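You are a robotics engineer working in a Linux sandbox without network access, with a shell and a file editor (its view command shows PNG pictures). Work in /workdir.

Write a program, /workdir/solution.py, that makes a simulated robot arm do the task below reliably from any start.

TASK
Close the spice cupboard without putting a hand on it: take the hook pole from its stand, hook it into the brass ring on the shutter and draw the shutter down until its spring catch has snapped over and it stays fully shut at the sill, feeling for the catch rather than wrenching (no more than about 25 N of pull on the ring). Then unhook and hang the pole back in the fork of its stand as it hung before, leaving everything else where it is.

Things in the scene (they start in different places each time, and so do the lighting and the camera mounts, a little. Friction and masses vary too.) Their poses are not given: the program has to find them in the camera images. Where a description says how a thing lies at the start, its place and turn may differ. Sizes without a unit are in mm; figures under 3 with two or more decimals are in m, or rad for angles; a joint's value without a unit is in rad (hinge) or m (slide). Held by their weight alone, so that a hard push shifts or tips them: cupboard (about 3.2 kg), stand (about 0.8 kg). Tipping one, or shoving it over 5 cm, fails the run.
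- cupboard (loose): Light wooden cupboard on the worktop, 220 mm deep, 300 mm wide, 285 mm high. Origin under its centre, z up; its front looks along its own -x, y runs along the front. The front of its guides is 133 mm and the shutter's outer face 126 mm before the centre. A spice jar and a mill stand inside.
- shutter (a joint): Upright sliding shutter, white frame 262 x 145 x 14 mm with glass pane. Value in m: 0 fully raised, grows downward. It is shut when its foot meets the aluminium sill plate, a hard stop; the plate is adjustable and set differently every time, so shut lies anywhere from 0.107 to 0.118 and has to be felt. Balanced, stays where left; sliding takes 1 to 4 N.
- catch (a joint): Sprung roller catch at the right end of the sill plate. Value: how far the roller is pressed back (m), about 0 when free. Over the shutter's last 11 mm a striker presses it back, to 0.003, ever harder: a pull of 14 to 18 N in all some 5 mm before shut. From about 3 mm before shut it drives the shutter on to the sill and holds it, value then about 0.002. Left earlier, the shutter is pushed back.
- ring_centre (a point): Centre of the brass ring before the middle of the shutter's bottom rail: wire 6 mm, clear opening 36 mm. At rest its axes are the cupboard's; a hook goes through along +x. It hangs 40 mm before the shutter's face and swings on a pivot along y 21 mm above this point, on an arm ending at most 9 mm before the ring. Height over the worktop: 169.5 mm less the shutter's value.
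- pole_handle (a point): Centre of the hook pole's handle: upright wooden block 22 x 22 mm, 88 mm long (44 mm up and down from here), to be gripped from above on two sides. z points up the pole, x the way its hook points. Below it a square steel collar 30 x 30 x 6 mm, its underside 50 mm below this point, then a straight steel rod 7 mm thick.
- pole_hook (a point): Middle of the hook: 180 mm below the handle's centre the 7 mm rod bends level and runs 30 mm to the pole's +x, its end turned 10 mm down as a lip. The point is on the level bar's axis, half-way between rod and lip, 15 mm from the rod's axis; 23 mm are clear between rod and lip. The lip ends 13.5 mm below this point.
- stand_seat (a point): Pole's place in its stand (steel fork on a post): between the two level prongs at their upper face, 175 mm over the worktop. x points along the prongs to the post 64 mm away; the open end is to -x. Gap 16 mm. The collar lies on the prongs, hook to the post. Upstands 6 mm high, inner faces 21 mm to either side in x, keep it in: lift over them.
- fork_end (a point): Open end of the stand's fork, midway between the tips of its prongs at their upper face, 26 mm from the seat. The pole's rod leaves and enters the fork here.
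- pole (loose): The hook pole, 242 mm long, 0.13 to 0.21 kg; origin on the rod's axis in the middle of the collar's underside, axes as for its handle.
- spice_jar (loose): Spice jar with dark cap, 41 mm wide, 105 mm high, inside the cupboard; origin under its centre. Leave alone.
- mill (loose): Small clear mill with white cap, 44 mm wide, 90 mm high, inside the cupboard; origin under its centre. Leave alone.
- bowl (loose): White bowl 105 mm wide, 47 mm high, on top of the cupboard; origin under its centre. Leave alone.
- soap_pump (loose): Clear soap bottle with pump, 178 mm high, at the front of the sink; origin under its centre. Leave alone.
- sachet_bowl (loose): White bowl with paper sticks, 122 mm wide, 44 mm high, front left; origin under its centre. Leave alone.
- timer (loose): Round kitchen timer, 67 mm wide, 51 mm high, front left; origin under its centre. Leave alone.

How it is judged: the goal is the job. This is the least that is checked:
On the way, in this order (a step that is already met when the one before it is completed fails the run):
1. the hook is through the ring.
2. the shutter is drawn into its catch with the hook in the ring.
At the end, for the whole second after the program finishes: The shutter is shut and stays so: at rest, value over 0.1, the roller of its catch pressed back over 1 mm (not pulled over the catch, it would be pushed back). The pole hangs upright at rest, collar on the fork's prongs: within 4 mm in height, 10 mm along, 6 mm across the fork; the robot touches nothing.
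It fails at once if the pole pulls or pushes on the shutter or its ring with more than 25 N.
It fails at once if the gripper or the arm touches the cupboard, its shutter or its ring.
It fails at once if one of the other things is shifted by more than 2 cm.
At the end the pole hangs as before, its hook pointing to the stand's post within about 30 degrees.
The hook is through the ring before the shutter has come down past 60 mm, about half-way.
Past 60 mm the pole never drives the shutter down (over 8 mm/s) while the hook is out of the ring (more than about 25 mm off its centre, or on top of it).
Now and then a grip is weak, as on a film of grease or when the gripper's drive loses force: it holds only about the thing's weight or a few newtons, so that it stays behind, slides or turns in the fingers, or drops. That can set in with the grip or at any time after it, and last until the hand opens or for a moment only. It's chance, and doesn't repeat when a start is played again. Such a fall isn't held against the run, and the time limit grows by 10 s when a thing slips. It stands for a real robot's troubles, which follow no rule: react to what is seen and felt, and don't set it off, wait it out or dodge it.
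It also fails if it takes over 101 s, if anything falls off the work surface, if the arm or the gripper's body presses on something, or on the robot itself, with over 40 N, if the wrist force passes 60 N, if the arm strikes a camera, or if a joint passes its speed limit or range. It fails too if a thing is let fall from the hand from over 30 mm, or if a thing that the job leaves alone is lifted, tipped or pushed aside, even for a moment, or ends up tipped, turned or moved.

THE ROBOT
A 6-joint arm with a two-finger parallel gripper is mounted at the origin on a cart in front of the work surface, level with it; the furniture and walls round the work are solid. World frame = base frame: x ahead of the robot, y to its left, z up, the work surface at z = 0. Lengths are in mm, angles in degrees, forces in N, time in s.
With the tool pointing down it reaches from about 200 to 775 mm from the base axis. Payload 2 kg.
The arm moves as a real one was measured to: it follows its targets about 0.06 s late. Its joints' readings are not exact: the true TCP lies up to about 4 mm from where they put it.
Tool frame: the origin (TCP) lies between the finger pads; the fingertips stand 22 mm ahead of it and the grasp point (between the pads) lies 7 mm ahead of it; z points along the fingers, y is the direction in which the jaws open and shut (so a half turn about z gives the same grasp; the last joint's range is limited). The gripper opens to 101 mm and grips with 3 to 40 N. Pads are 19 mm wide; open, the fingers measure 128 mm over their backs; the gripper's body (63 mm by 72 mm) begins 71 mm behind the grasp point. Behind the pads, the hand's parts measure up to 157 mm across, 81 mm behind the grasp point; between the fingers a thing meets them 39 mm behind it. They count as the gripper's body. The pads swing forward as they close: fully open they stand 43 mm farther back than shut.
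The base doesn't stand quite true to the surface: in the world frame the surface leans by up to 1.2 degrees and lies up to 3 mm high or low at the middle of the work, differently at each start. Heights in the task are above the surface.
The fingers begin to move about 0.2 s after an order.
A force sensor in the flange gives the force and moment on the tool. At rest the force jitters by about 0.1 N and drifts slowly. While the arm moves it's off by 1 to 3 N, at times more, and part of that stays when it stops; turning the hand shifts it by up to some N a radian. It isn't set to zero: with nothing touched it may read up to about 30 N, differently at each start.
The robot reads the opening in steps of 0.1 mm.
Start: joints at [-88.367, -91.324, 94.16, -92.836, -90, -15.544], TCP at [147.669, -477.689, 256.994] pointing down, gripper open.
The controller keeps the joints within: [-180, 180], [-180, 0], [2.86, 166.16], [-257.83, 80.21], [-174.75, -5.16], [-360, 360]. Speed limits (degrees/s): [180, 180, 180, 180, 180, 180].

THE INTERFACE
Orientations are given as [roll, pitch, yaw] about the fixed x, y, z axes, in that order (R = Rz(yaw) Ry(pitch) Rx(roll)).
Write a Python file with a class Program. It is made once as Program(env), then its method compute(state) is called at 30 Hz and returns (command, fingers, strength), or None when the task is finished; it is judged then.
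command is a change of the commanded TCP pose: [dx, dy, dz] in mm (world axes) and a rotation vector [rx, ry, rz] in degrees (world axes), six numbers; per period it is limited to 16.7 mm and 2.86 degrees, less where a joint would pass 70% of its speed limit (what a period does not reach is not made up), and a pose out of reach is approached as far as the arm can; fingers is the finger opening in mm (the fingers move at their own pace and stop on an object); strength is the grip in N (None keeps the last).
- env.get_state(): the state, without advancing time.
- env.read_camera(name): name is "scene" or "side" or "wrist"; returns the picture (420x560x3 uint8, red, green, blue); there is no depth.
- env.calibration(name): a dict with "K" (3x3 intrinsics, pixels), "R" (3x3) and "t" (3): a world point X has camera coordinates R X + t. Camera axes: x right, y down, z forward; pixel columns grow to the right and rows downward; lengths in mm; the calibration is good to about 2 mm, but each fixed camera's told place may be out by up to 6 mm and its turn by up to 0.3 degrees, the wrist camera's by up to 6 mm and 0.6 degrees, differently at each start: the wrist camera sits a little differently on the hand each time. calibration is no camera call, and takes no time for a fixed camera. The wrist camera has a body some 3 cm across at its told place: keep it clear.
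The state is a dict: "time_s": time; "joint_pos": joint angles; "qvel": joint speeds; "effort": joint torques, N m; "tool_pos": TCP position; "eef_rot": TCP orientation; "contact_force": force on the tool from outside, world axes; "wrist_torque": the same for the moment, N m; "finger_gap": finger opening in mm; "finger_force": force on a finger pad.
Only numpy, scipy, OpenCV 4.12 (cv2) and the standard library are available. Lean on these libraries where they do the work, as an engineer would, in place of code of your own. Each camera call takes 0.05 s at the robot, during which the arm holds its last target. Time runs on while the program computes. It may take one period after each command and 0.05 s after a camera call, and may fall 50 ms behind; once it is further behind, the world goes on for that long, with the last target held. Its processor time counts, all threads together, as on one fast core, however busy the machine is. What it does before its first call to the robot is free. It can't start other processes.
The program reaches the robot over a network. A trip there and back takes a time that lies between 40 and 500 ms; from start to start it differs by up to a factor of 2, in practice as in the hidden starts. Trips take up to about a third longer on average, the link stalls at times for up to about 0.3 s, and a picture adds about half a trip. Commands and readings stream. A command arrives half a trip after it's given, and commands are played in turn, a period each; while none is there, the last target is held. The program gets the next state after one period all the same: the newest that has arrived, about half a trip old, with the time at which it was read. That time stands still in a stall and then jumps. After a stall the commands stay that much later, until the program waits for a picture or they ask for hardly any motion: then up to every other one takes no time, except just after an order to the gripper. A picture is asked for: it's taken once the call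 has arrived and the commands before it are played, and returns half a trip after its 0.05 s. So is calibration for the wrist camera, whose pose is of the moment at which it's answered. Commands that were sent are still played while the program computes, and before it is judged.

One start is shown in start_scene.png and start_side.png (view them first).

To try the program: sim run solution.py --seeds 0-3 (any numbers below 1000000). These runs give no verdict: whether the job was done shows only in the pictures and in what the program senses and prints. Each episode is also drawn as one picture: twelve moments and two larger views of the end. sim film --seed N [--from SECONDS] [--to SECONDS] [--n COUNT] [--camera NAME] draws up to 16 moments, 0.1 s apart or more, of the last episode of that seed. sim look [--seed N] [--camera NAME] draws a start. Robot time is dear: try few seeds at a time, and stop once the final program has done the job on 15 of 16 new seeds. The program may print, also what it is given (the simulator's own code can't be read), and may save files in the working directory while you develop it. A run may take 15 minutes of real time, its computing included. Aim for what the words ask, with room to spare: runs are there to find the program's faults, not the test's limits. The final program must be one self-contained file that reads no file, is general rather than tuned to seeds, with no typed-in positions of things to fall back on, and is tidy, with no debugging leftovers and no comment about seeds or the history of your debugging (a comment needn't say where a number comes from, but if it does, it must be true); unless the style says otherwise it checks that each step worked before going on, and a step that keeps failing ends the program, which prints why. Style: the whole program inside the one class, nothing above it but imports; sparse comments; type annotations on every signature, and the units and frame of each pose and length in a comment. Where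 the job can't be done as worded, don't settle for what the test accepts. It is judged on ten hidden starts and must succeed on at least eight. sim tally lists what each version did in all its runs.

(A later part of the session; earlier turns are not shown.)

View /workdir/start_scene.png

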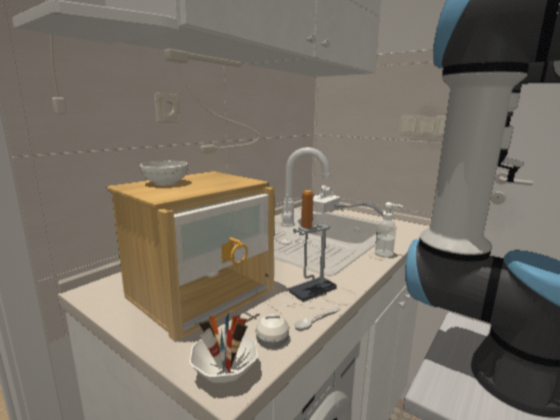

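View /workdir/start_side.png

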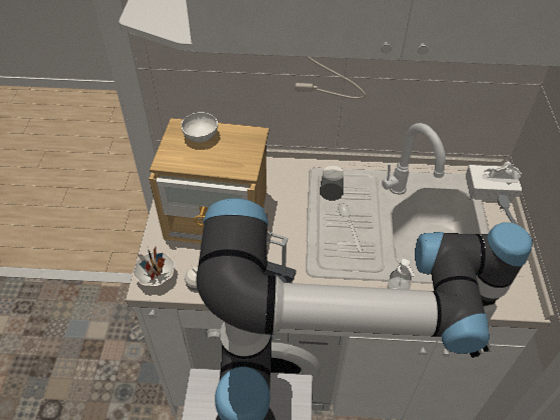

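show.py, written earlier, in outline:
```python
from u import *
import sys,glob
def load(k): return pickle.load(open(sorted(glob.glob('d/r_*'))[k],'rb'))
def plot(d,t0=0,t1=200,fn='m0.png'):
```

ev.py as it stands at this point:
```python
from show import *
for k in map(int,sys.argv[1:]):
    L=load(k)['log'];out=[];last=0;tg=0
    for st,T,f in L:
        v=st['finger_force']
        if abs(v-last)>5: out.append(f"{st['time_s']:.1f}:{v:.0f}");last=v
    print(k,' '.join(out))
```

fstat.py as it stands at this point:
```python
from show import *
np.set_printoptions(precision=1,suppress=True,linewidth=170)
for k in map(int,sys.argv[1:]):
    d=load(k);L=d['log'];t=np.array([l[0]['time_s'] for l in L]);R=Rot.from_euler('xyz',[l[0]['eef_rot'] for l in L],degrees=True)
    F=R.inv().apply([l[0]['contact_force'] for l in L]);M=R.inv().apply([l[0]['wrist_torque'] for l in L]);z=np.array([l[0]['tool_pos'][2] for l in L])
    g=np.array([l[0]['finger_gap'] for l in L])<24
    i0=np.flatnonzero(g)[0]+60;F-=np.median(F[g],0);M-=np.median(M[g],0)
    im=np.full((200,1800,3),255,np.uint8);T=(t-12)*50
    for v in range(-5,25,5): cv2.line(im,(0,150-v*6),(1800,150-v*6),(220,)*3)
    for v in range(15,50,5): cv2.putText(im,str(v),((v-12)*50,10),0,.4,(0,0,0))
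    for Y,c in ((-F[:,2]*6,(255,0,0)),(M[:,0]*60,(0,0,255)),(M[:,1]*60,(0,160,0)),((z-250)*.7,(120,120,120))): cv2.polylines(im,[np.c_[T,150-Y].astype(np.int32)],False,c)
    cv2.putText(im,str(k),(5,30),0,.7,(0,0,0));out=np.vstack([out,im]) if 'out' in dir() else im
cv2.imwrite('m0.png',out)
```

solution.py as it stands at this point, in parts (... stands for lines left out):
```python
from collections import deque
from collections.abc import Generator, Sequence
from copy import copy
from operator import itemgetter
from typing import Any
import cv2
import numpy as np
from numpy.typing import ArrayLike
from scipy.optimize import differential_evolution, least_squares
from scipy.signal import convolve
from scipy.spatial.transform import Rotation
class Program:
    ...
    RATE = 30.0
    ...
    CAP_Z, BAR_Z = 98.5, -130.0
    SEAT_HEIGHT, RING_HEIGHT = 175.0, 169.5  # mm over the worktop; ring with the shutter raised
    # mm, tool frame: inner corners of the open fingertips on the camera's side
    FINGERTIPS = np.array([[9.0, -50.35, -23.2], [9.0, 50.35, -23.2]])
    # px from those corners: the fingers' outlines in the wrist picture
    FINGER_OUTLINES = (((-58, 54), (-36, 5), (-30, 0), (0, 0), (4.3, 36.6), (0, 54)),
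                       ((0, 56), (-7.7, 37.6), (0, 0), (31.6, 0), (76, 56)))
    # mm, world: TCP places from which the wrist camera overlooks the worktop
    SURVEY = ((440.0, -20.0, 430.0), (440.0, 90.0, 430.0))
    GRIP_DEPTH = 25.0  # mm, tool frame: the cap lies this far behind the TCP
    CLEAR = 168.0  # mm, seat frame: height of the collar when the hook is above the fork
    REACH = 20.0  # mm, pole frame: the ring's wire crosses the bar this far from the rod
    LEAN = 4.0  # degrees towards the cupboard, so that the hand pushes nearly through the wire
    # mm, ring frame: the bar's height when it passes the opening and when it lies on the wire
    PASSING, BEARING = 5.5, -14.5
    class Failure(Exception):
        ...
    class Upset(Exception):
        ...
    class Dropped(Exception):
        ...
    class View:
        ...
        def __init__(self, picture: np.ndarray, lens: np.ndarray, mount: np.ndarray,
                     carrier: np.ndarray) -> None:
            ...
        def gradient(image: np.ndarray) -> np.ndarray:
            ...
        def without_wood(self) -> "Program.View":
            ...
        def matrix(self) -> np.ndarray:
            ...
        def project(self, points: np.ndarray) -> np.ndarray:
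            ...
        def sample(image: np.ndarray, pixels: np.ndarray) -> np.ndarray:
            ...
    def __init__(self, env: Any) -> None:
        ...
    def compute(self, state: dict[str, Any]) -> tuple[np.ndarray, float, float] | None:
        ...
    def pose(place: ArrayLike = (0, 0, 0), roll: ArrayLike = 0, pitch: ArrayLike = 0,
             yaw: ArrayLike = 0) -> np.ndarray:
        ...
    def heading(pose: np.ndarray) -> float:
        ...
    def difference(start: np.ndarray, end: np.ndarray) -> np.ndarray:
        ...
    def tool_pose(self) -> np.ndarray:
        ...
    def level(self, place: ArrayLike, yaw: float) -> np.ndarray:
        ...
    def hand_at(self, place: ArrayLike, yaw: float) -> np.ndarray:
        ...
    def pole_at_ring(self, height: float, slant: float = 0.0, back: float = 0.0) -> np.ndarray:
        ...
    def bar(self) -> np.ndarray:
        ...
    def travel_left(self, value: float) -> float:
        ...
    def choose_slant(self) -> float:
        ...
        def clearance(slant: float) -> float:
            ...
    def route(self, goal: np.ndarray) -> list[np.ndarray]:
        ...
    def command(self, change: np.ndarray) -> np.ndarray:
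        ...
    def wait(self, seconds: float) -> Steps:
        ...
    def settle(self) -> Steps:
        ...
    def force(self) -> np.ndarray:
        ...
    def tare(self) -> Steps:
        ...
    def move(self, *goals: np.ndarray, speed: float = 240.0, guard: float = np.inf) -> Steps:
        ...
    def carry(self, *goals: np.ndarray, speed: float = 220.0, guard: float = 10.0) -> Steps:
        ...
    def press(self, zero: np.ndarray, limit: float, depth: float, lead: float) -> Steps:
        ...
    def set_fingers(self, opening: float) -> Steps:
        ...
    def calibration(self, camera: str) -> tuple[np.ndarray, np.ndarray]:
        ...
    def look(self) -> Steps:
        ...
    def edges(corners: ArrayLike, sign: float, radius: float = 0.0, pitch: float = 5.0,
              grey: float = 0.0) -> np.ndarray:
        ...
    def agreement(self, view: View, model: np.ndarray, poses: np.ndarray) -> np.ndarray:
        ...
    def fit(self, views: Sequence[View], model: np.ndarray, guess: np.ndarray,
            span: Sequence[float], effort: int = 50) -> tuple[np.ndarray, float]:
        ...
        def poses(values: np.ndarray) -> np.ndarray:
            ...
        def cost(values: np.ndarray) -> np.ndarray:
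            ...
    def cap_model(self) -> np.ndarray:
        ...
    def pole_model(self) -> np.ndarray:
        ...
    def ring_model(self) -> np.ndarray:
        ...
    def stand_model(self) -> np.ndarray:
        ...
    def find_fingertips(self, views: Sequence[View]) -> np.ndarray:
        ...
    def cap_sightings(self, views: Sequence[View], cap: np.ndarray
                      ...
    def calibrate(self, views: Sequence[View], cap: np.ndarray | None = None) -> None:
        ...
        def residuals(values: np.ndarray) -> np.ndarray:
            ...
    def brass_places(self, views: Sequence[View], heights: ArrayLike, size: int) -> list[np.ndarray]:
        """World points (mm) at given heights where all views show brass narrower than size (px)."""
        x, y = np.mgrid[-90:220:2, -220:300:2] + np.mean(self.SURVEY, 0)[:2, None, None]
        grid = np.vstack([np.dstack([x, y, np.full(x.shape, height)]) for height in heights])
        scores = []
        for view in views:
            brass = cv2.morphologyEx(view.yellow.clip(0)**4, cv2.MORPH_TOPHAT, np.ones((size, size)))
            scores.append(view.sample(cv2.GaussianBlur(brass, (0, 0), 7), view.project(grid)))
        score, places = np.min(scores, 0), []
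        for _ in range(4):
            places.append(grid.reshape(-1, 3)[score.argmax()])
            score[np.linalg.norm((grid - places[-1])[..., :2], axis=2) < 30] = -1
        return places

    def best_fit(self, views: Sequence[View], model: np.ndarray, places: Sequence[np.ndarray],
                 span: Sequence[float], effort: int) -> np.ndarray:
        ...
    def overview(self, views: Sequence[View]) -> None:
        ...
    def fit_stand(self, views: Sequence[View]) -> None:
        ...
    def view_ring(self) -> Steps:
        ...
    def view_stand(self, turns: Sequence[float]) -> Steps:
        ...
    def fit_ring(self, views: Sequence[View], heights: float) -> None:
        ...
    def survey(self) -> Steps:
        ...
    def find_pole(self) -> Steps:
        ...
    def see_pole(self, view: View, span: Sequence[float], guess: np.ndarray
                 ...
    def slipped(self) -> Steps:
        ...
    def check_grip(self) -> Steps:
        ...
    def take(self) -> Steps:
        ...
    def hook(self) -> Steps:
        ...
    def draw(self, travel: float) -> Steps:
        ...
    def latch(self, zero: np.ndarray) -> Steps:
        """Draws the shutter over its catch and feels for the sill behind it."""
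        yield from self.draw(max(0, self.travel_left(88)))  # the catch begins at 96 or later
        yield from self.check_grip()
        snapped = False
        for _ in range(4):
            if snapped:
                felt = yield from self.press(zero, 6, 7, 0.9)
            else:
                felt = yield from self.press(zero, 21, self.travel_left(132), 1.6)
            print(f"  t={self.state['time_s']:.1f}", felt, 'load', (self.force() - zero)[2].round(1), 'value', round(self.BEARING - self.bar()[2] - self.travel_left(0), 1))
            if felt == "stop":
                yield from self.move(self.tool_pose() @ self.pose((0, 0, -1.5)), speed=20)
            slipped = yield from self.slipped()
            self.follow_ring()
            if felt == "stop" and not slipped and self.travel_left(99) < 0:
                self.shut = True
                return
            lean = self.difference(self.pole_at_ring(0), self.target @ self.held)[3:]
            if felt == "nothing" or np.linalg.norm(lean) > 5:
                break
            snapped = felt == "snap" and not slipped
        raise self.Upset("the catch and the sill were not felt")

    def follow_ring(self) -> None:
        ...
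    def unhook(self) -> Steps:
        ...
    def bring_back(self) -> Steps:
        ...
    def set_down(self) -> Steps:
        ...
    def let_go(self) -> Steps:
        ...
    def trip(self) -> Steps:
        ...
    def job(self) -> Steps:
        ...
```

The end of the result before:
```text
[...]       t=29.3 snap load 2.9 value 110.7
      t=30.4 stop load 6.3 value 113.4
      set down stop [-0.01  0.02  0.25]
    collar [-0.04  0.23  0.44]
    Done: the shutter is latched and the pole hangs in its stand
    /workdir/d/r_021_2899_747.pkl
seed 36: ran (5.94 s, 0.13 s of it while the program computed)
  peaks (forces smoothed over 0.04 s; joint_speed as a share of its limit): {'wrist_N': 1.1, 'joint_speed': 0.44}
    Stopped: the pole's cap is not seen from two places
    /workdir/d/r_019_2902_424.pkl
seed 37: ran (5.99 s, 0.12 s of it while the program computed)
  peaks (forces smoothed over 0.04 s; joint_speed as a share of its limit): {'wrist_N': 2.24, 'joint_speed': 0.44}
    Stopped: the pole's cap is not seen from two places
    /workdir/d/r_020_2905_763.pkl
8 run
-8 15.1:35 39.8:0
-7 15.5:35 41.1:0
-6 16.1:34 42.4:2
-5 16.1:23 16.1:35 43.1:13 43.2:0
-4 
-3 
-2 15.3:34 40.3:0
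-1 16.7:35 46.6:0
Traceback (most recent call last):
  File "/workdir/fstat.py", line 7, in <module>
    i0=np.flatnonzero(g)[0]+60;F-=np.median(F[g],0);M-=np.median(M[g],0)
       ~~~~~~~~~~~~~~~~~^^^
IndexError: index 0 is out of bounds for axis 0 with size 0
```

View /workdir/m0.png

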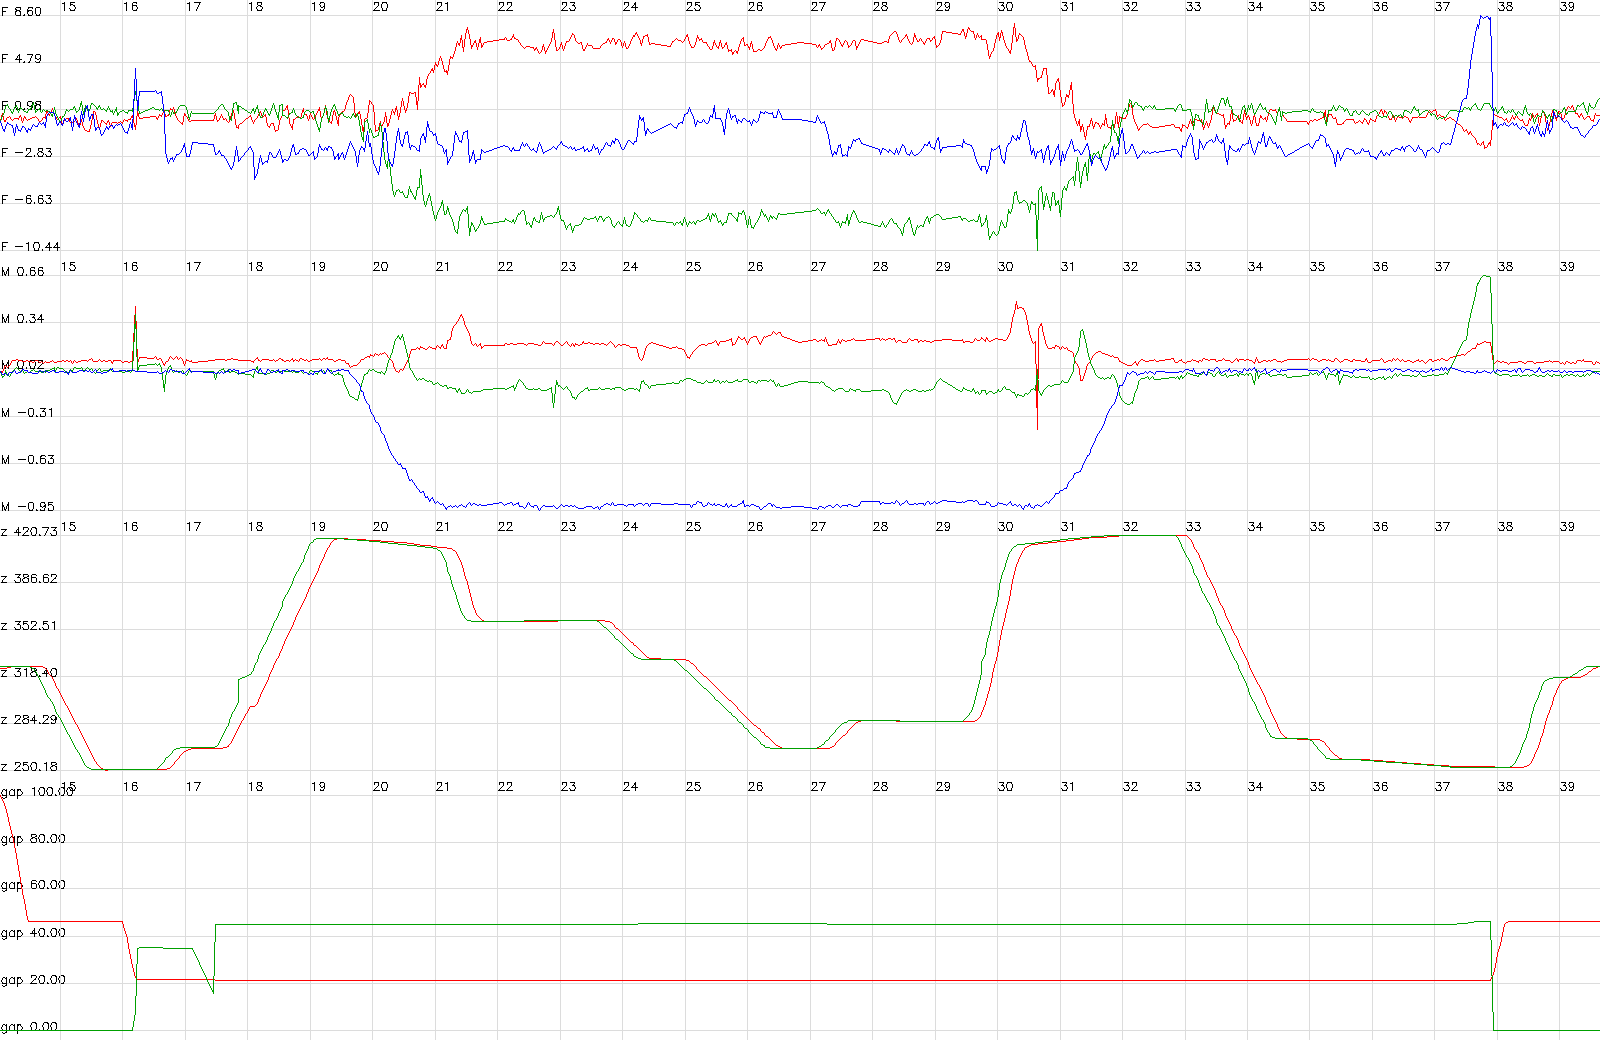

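```bash
cd /workdir; awk '/^seed 34:/,/^seed 35:/' o.txt | grep -e hold -e load; awk '/^seed 36:/,/drawn/' o.txt; python3 -c "
from show import *
ims=[s[1][...,::-1] for k in (19,20) for s in load(k)['shots']]
d=load(22);ims+=[d['shots'][i][1][...,::-1] for i in (11,12,13,14)]
cv2.imwrite('m.png',np.vstack([np.hstack(ims[:4]),np.hstack(ims[4:])]));plot(d,24,48)"
```

View /workdir/m.png

View /workdir/m0.png

```text
      t=18.0 hold [ 0.11 -0.1 ] [-0.19  0.45  0.57  0.19] 0.52 0.52 35.6
      t=22.5 hold [-0.39 -0.7 ] [-0.2   0.44  1.52  0.48] 0.55 0.55 35.7
      t=25.2 hold [-0.24 -0.96] [ 0.78  0.22 -0.27  0.26] 0.57 0.57 35.8
      t=27.2 hold [-0.35 -1.09] [0.56 0.3  0.42 0.42] 0.59 0.59 35.8
      t=33.2 snap load 3.0 value 114.9
      t=33.6 hold [11.22  4.15] [  2.11   0.28 -10.11  -0.58] 0.6 0.6 35.2
      t=34.4 stop load 17.4 value 107.9
      t=35.2 hold [-0.16 -0.07] [ 0.23  0.03 -0.39 -0.1 ] 0.59 0.59 35.2
      t=36.3 hold [0.18 1.02] [-1.4   0.04  1.53 -0.  ] 0.57 0.57 35.2
      t=37.8 hold [-0.07  0.29] [-0.73 -0.03  1.14  0.12] 0.58 0.58 35.2
      t=40.9 hold [-0.04  0.22] [-0.66  0.63  1.11  0.15] 0.54 0.54 35.2
      t=43.1 hold [-0.24  1.14] [-0.83  0.21  0.12 -0.47] 0.51 0.51 35.2
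seed 36: ran (5.94 s, 0.13 s of it while the program computed)
  peaks (forces smoothed over 0.04 s; joint_speed as a share of its limit): {'wrist_N': 1.1, 'joint_speed': 0.44}
  printed:
    calibrate 0 [ 1.41 -1.62  2.95  0.05  0.01 -0.13] 0.24
      best [0.28 0.29 0.35 0.19]
      caps [0.36 0.36]
    Stopped: the pole's cap is not seen from two places
    /workdir/d/r_019_2902_424.pkl
seed 37: ran (5.99 s, 0.12 s of it while the program computed)
  peaks (forces smoothed over 0.04 s; joint_speed as a share of its limit): {'wrist_N': 2.24, 'joint_speed': 0.44}
  printed:
    calibrate 0 [-1.88  0.29  4.5   0.01 -0.03  0.24] 0.39
      best [0.26 0.31 0.21 0.38]
      caps [0.3  0.47]
    Stopped: the pole's cap is not seen from two places
    /workdir/d/r_020_2905_763.pkl
seed 30 drawn, picture: /workdir/pics/film_27_30.png
```

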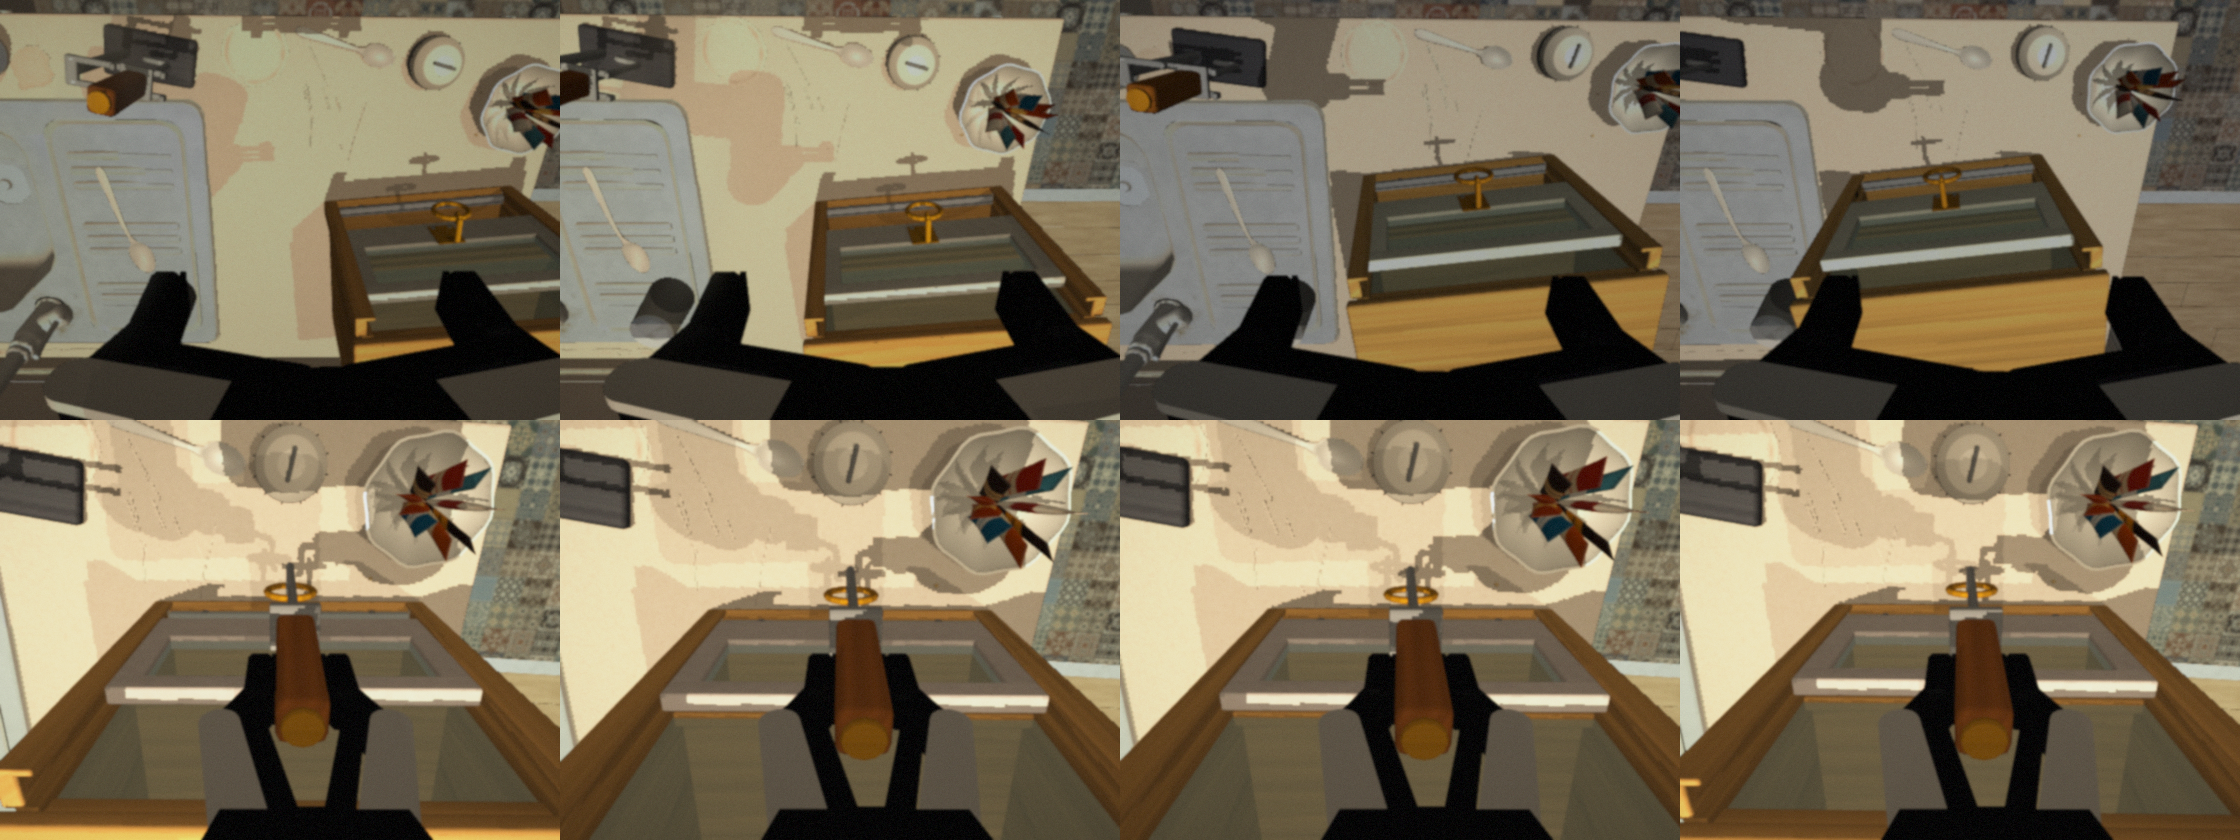

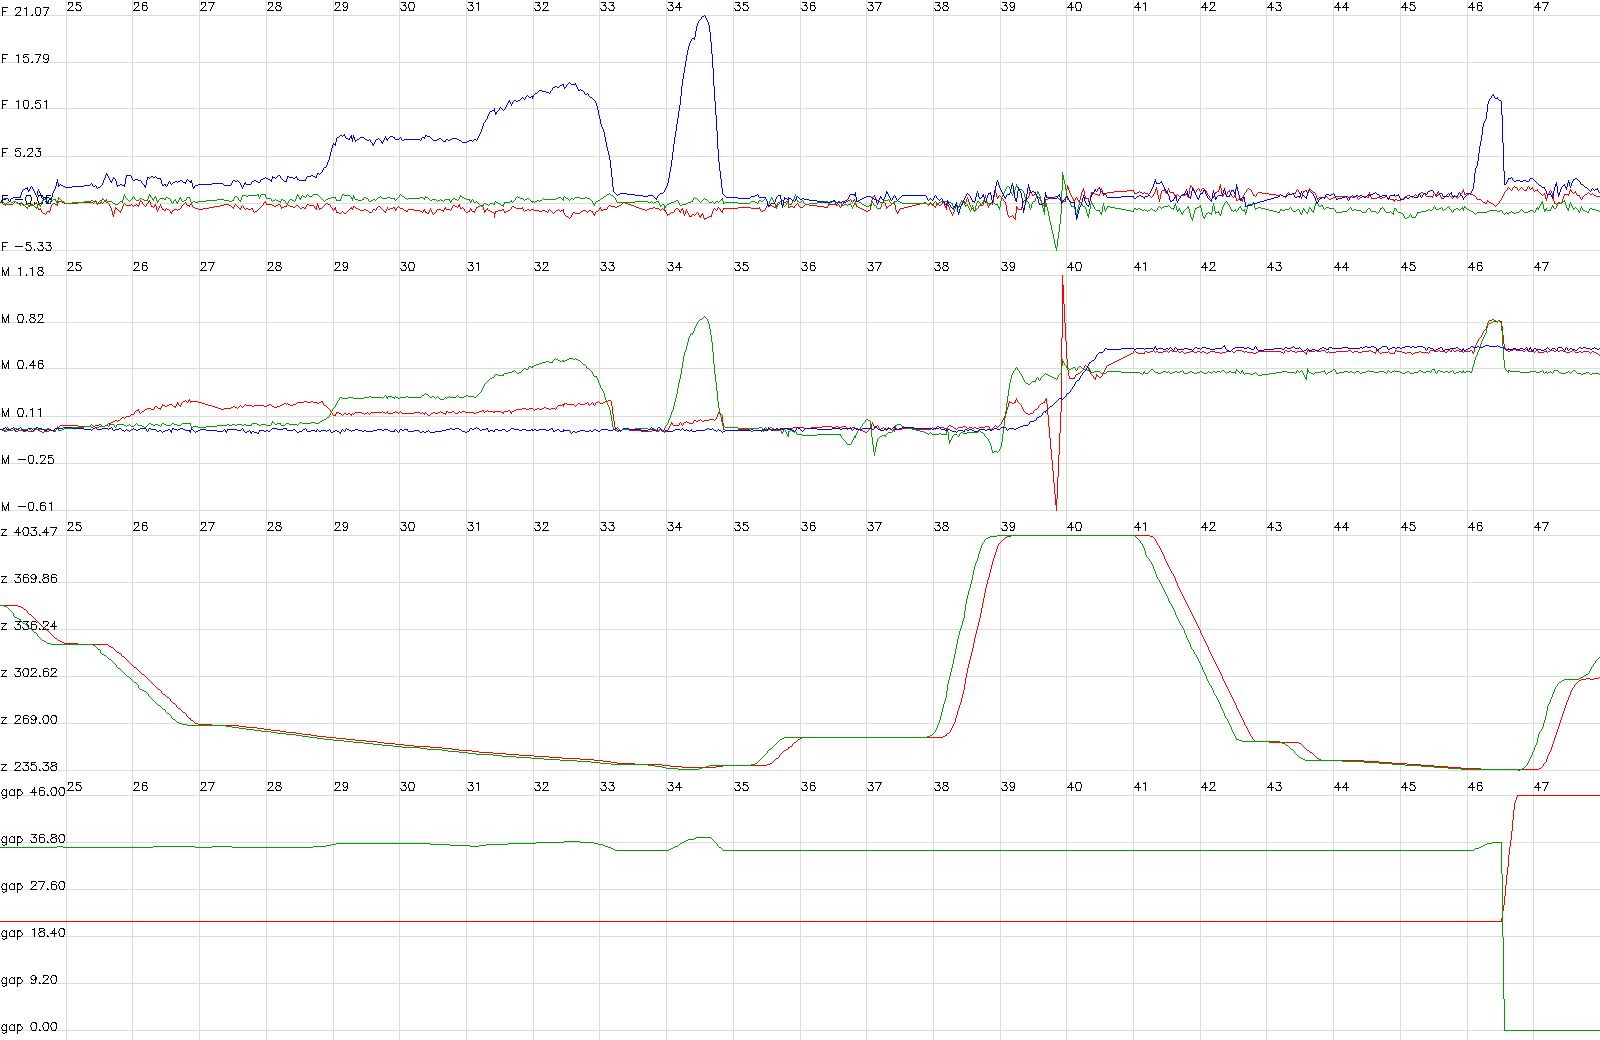

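```bash
cd /workdir; python3 - <<'E'
s=open('solution.py').read()
s=s.replace("SURVEY = ((440.0, -20.0, 430.0), (440.0, 90.0, 430.0))","SURVEY = ((440.0, -160.0, 470.0), (440.0, -40.0, 470.0), (440.0, 80.0, 470.0))")
s=s.replace("np.mgrid[-90:220:2, -220:300:2]","np.mgrid[-100:220:2, -290:350:2]")
s=s.replace("score, places = np.min(scores, 0), []","score, places = np.sort(scores, 0)[-2], []").replace("where all views show brass","where two views show brass")
s=s.replace("""        snapped = False
        for _ in range(4):
            if snapped:
                felt = yield from self.press(zero, 6, 7, 0.9)
            else:
                felt = yield from self.press(zero, 21, self.travel_left(132), 1.6)
""","""        felt, slipped = "", False
        for _ in range(4):
            if felt == "snap" and not slipped:
                felt = yield from self.press(zero, 6, 7, 0.9)
            else:  # a slip feels like the snap: only a hard stop then tells that it is shut
                felt = yield from self.press(zero, 21, self.travel_left(136), 1.0 if felt else 1.6)
""").replace("""            snapped = felt == "snap" and not slipped
""","")
open('solution.py','w').write(s)
E
sed -i 's/V\[:2\]/V[:3] if k>22 else V[:2]/' off4.py
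cat solution.py wrap.txt > dev.py; sim run dev.py --seeds 36-39 > o.txt; grep -v -e 'calibrate [02]' -e hold -e printed -e drawn o.txt; python3 ev.py -4 -3 -2 -1;  python3 fstat.py -4 -3 -2 -1
```

View /workdir/m0.png

```text
seed 36: ran (49.98 s, 1.2 s of it while the program computed)
  peaks (forces smoothed over 0.04 s; joint_speed as a share of its limit): {'wrist_N': 11.28, 'joint_speed': 0.45}
      best [0.55 0.18 0.2  0.15]
      caps [0.69 0.68 0.33]
      best [0.56 0.56 0.42 0.4 ]
    rough [560.53 185.41 128.13] 7.1 -100.5
      caps [0.69 0.68 0.33 0.   0.   0.69 0.69 0.66]
    calibrate 5 [   2.02   -1.38    2.45    0.17   -0.19   -0.05  399.72 -167.7   276.88] 0.67
    seat [ 399.18 -168.62  178.38] [  -0.7    -0.62 -100.37] 0.27 cap [ 0.06 -0.84 98.5 ]
    ring [560.36 186.02 130.07] 6.1 5.2 0.35 0.38 value 37.6 slant 0
    LAYOUT [-193.04 -339.05   43.08]
    ref [-0.61  0.32  0.83 -0.22 -0.3  -0.  ] 0.5077488422393799
      ring check [0.78 0.35] 0.42
      t=32.8 snap load 1.5 value 103.8
      t=33.8 stop load 6.3 value 106.3
      set down stop [0.02 0.01 0.29]
      caps [0.66 0.69]
    collar [ 0.14  0.14 -0.04]
    Done: the shutter is latched and the pole hangs in its stand
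    /workdir/d/r_026_3057_10.pkl
seed 37: ran (46.79 s, 1.18 s of it while the program computed)
  peaks (forces smoothed over 0.04 s; joint_speed as a share of its limit): {'wrist_N': 10.98, 'joint_speed': 0.45}
      best [0.43 0.3  0.17 0.13]
      caps [0.63 0.65 0.  ]
      best [0.55 0.42 0.28 0.55]
    rough [508.99  61.84 130.2 ] 8.0 -97.7
      caps [0.63 0.65 0.   0.   0.   0.66 0.65 0.64]
    calibrate 5 [  -2.08    0.65    4.29    0.17    0.07    0.33  396.3  -227.1   275.19] 0.56
    seat [ 396.4  -230.33  176.67] [  0.04  -1.39 -97.62] 0.29 cap [-0.79 -0.47 98.57]
    ring [509.71  60.56 131.8 ] 7.9 6.6 0.33 0.44 value 32.0 slant 0
    LAYOUT [-146.37 -276.83   37.52]
    ref [-1.27 -0.08  1.84  0.09 -0.26  0.  ] 0.5351454019546509
      ring check [1.39 0.94] 0.35
      t=30.4 snap load 2.1 value 103.9
      t=31.4 stop load 6.7 value 106.7
      set down stop [ 0.   -0.04  0.32]
      caps [0.65 0.65]
    collar [-0.1   0.21  0.45]
    Done: the shutter is latched and the pole hangs in its stand
    /workdir/d/r_023_3061_538.pkl
seed 38: ran (47.64 s, 1.19 s of it while the program computed)
  peaks (forces smoothed over 0.04 s; joint_speed as a share of its limit): {'wrist_N': 11.79, 'joint_speed': 0.45}
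      best [0.71 0.1  0.13 0.13]
      caps [0.73 0.73 0.71]
    calibrate 3 [  0.79   2.56  -0.28  -0.06  -0.12   0.35 422.86 -87.71 271.05] 0.61
      best [0.39 0.39 0.09 0.33]
    rough [474.51  59.48 130.66] 3.0 -99.8
      caps [0.73 0.73 0.71 0.   0.69 0.73 0.73 0.71]
    calibrate 7 [  0.81   2.39   0.21  -0.19  -0.1    0.33 421.89 -87.76 272.02] 0.62
    seat [424.13 -89.69 173.54] [   1.06   -1.38 -100.61] 0.31 cap [ 0.88 -0.73 98.52]
    ring [473.68  59.37 129.68] 3.7 2.3 0.33 0.49 value 35.0 slant 0
    LAYOUT [ -55.01 -148.09   40.5 ]
    ref [-1.06  0.56  3.97 -0.1   0.95  0.  ] 0.4694657623767853
      ring check [0.11 0.73] 0.31
      t=31.8 snap load -0.2 value 113.3
      t=32.9 stop load 6.4 value 115.7
      set down stop [-0.03 -0.08  0.27]
      caps [0.71 0.73]
    collar [-0.24  0.44  0.55]
    Done: the shutter is latched and the pole hangs in its stand
    /workdir/d/r_024_3062_983.pkl
seed 39: ran (51.48 s, 1.17 s of it while the program computed)
  peaks (forces smoothed over 0.04 s; joint_speed as a share of its limit): {'wrist_N': 11.46, 'joint_speed': 0.45}
      best [0.48 0.15 0.25 0.19]
      caps [0.69 0.75 0.  ]
      best [0.33 0.33 0.32 0.32]
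    rough [492.94 206.08 140.25] -4.6 -98.8
      caps [0.69 0.75 0.   0.   0.   0.68 0.68 0.68]
    calibrate 5 [   1.65   -3.19   -0.18   -0.28    0.02   -0.13  397.08 -273.2   269.01] 0.49
    seat [ 398.69 -274.01  170.51] [  0.82   0.15 -98.36] 0.26 cap [-0.82 -0.31 98.51]
    ring [489.14 204.23 142.81] -4.0 -5.3 0.26 0.34 value 23.7 slant 0
    LAYOUT [ -45.74 -484.46   29.25]
    ref [-0.54 -0.11  2.33  0.18  0.08 -0.  ] 0.5365011096000671
      ring check [-0.39 -0.56] 0.39
      t=34.1 snap load 2.8 value 99.4
      t=35.2 stop load 6.5 value 102.2
      set down stop [ 0.01 -0.    0.28]
      caps [0.67 0.69]
    collar [ 0.11  0.43 -0.24]
    Done: the shutter is latched and the pole hangs in its stand
    /workdir/d/r_025_3063_774.pkl
4 run
-4 16.7:23 16.8:35 42.1:0
-3 17.0:35 43.1:0
-2 19.2:35 46.6:0
-1 17.5:8 17.6:34 45.3:14 45.3:0
```

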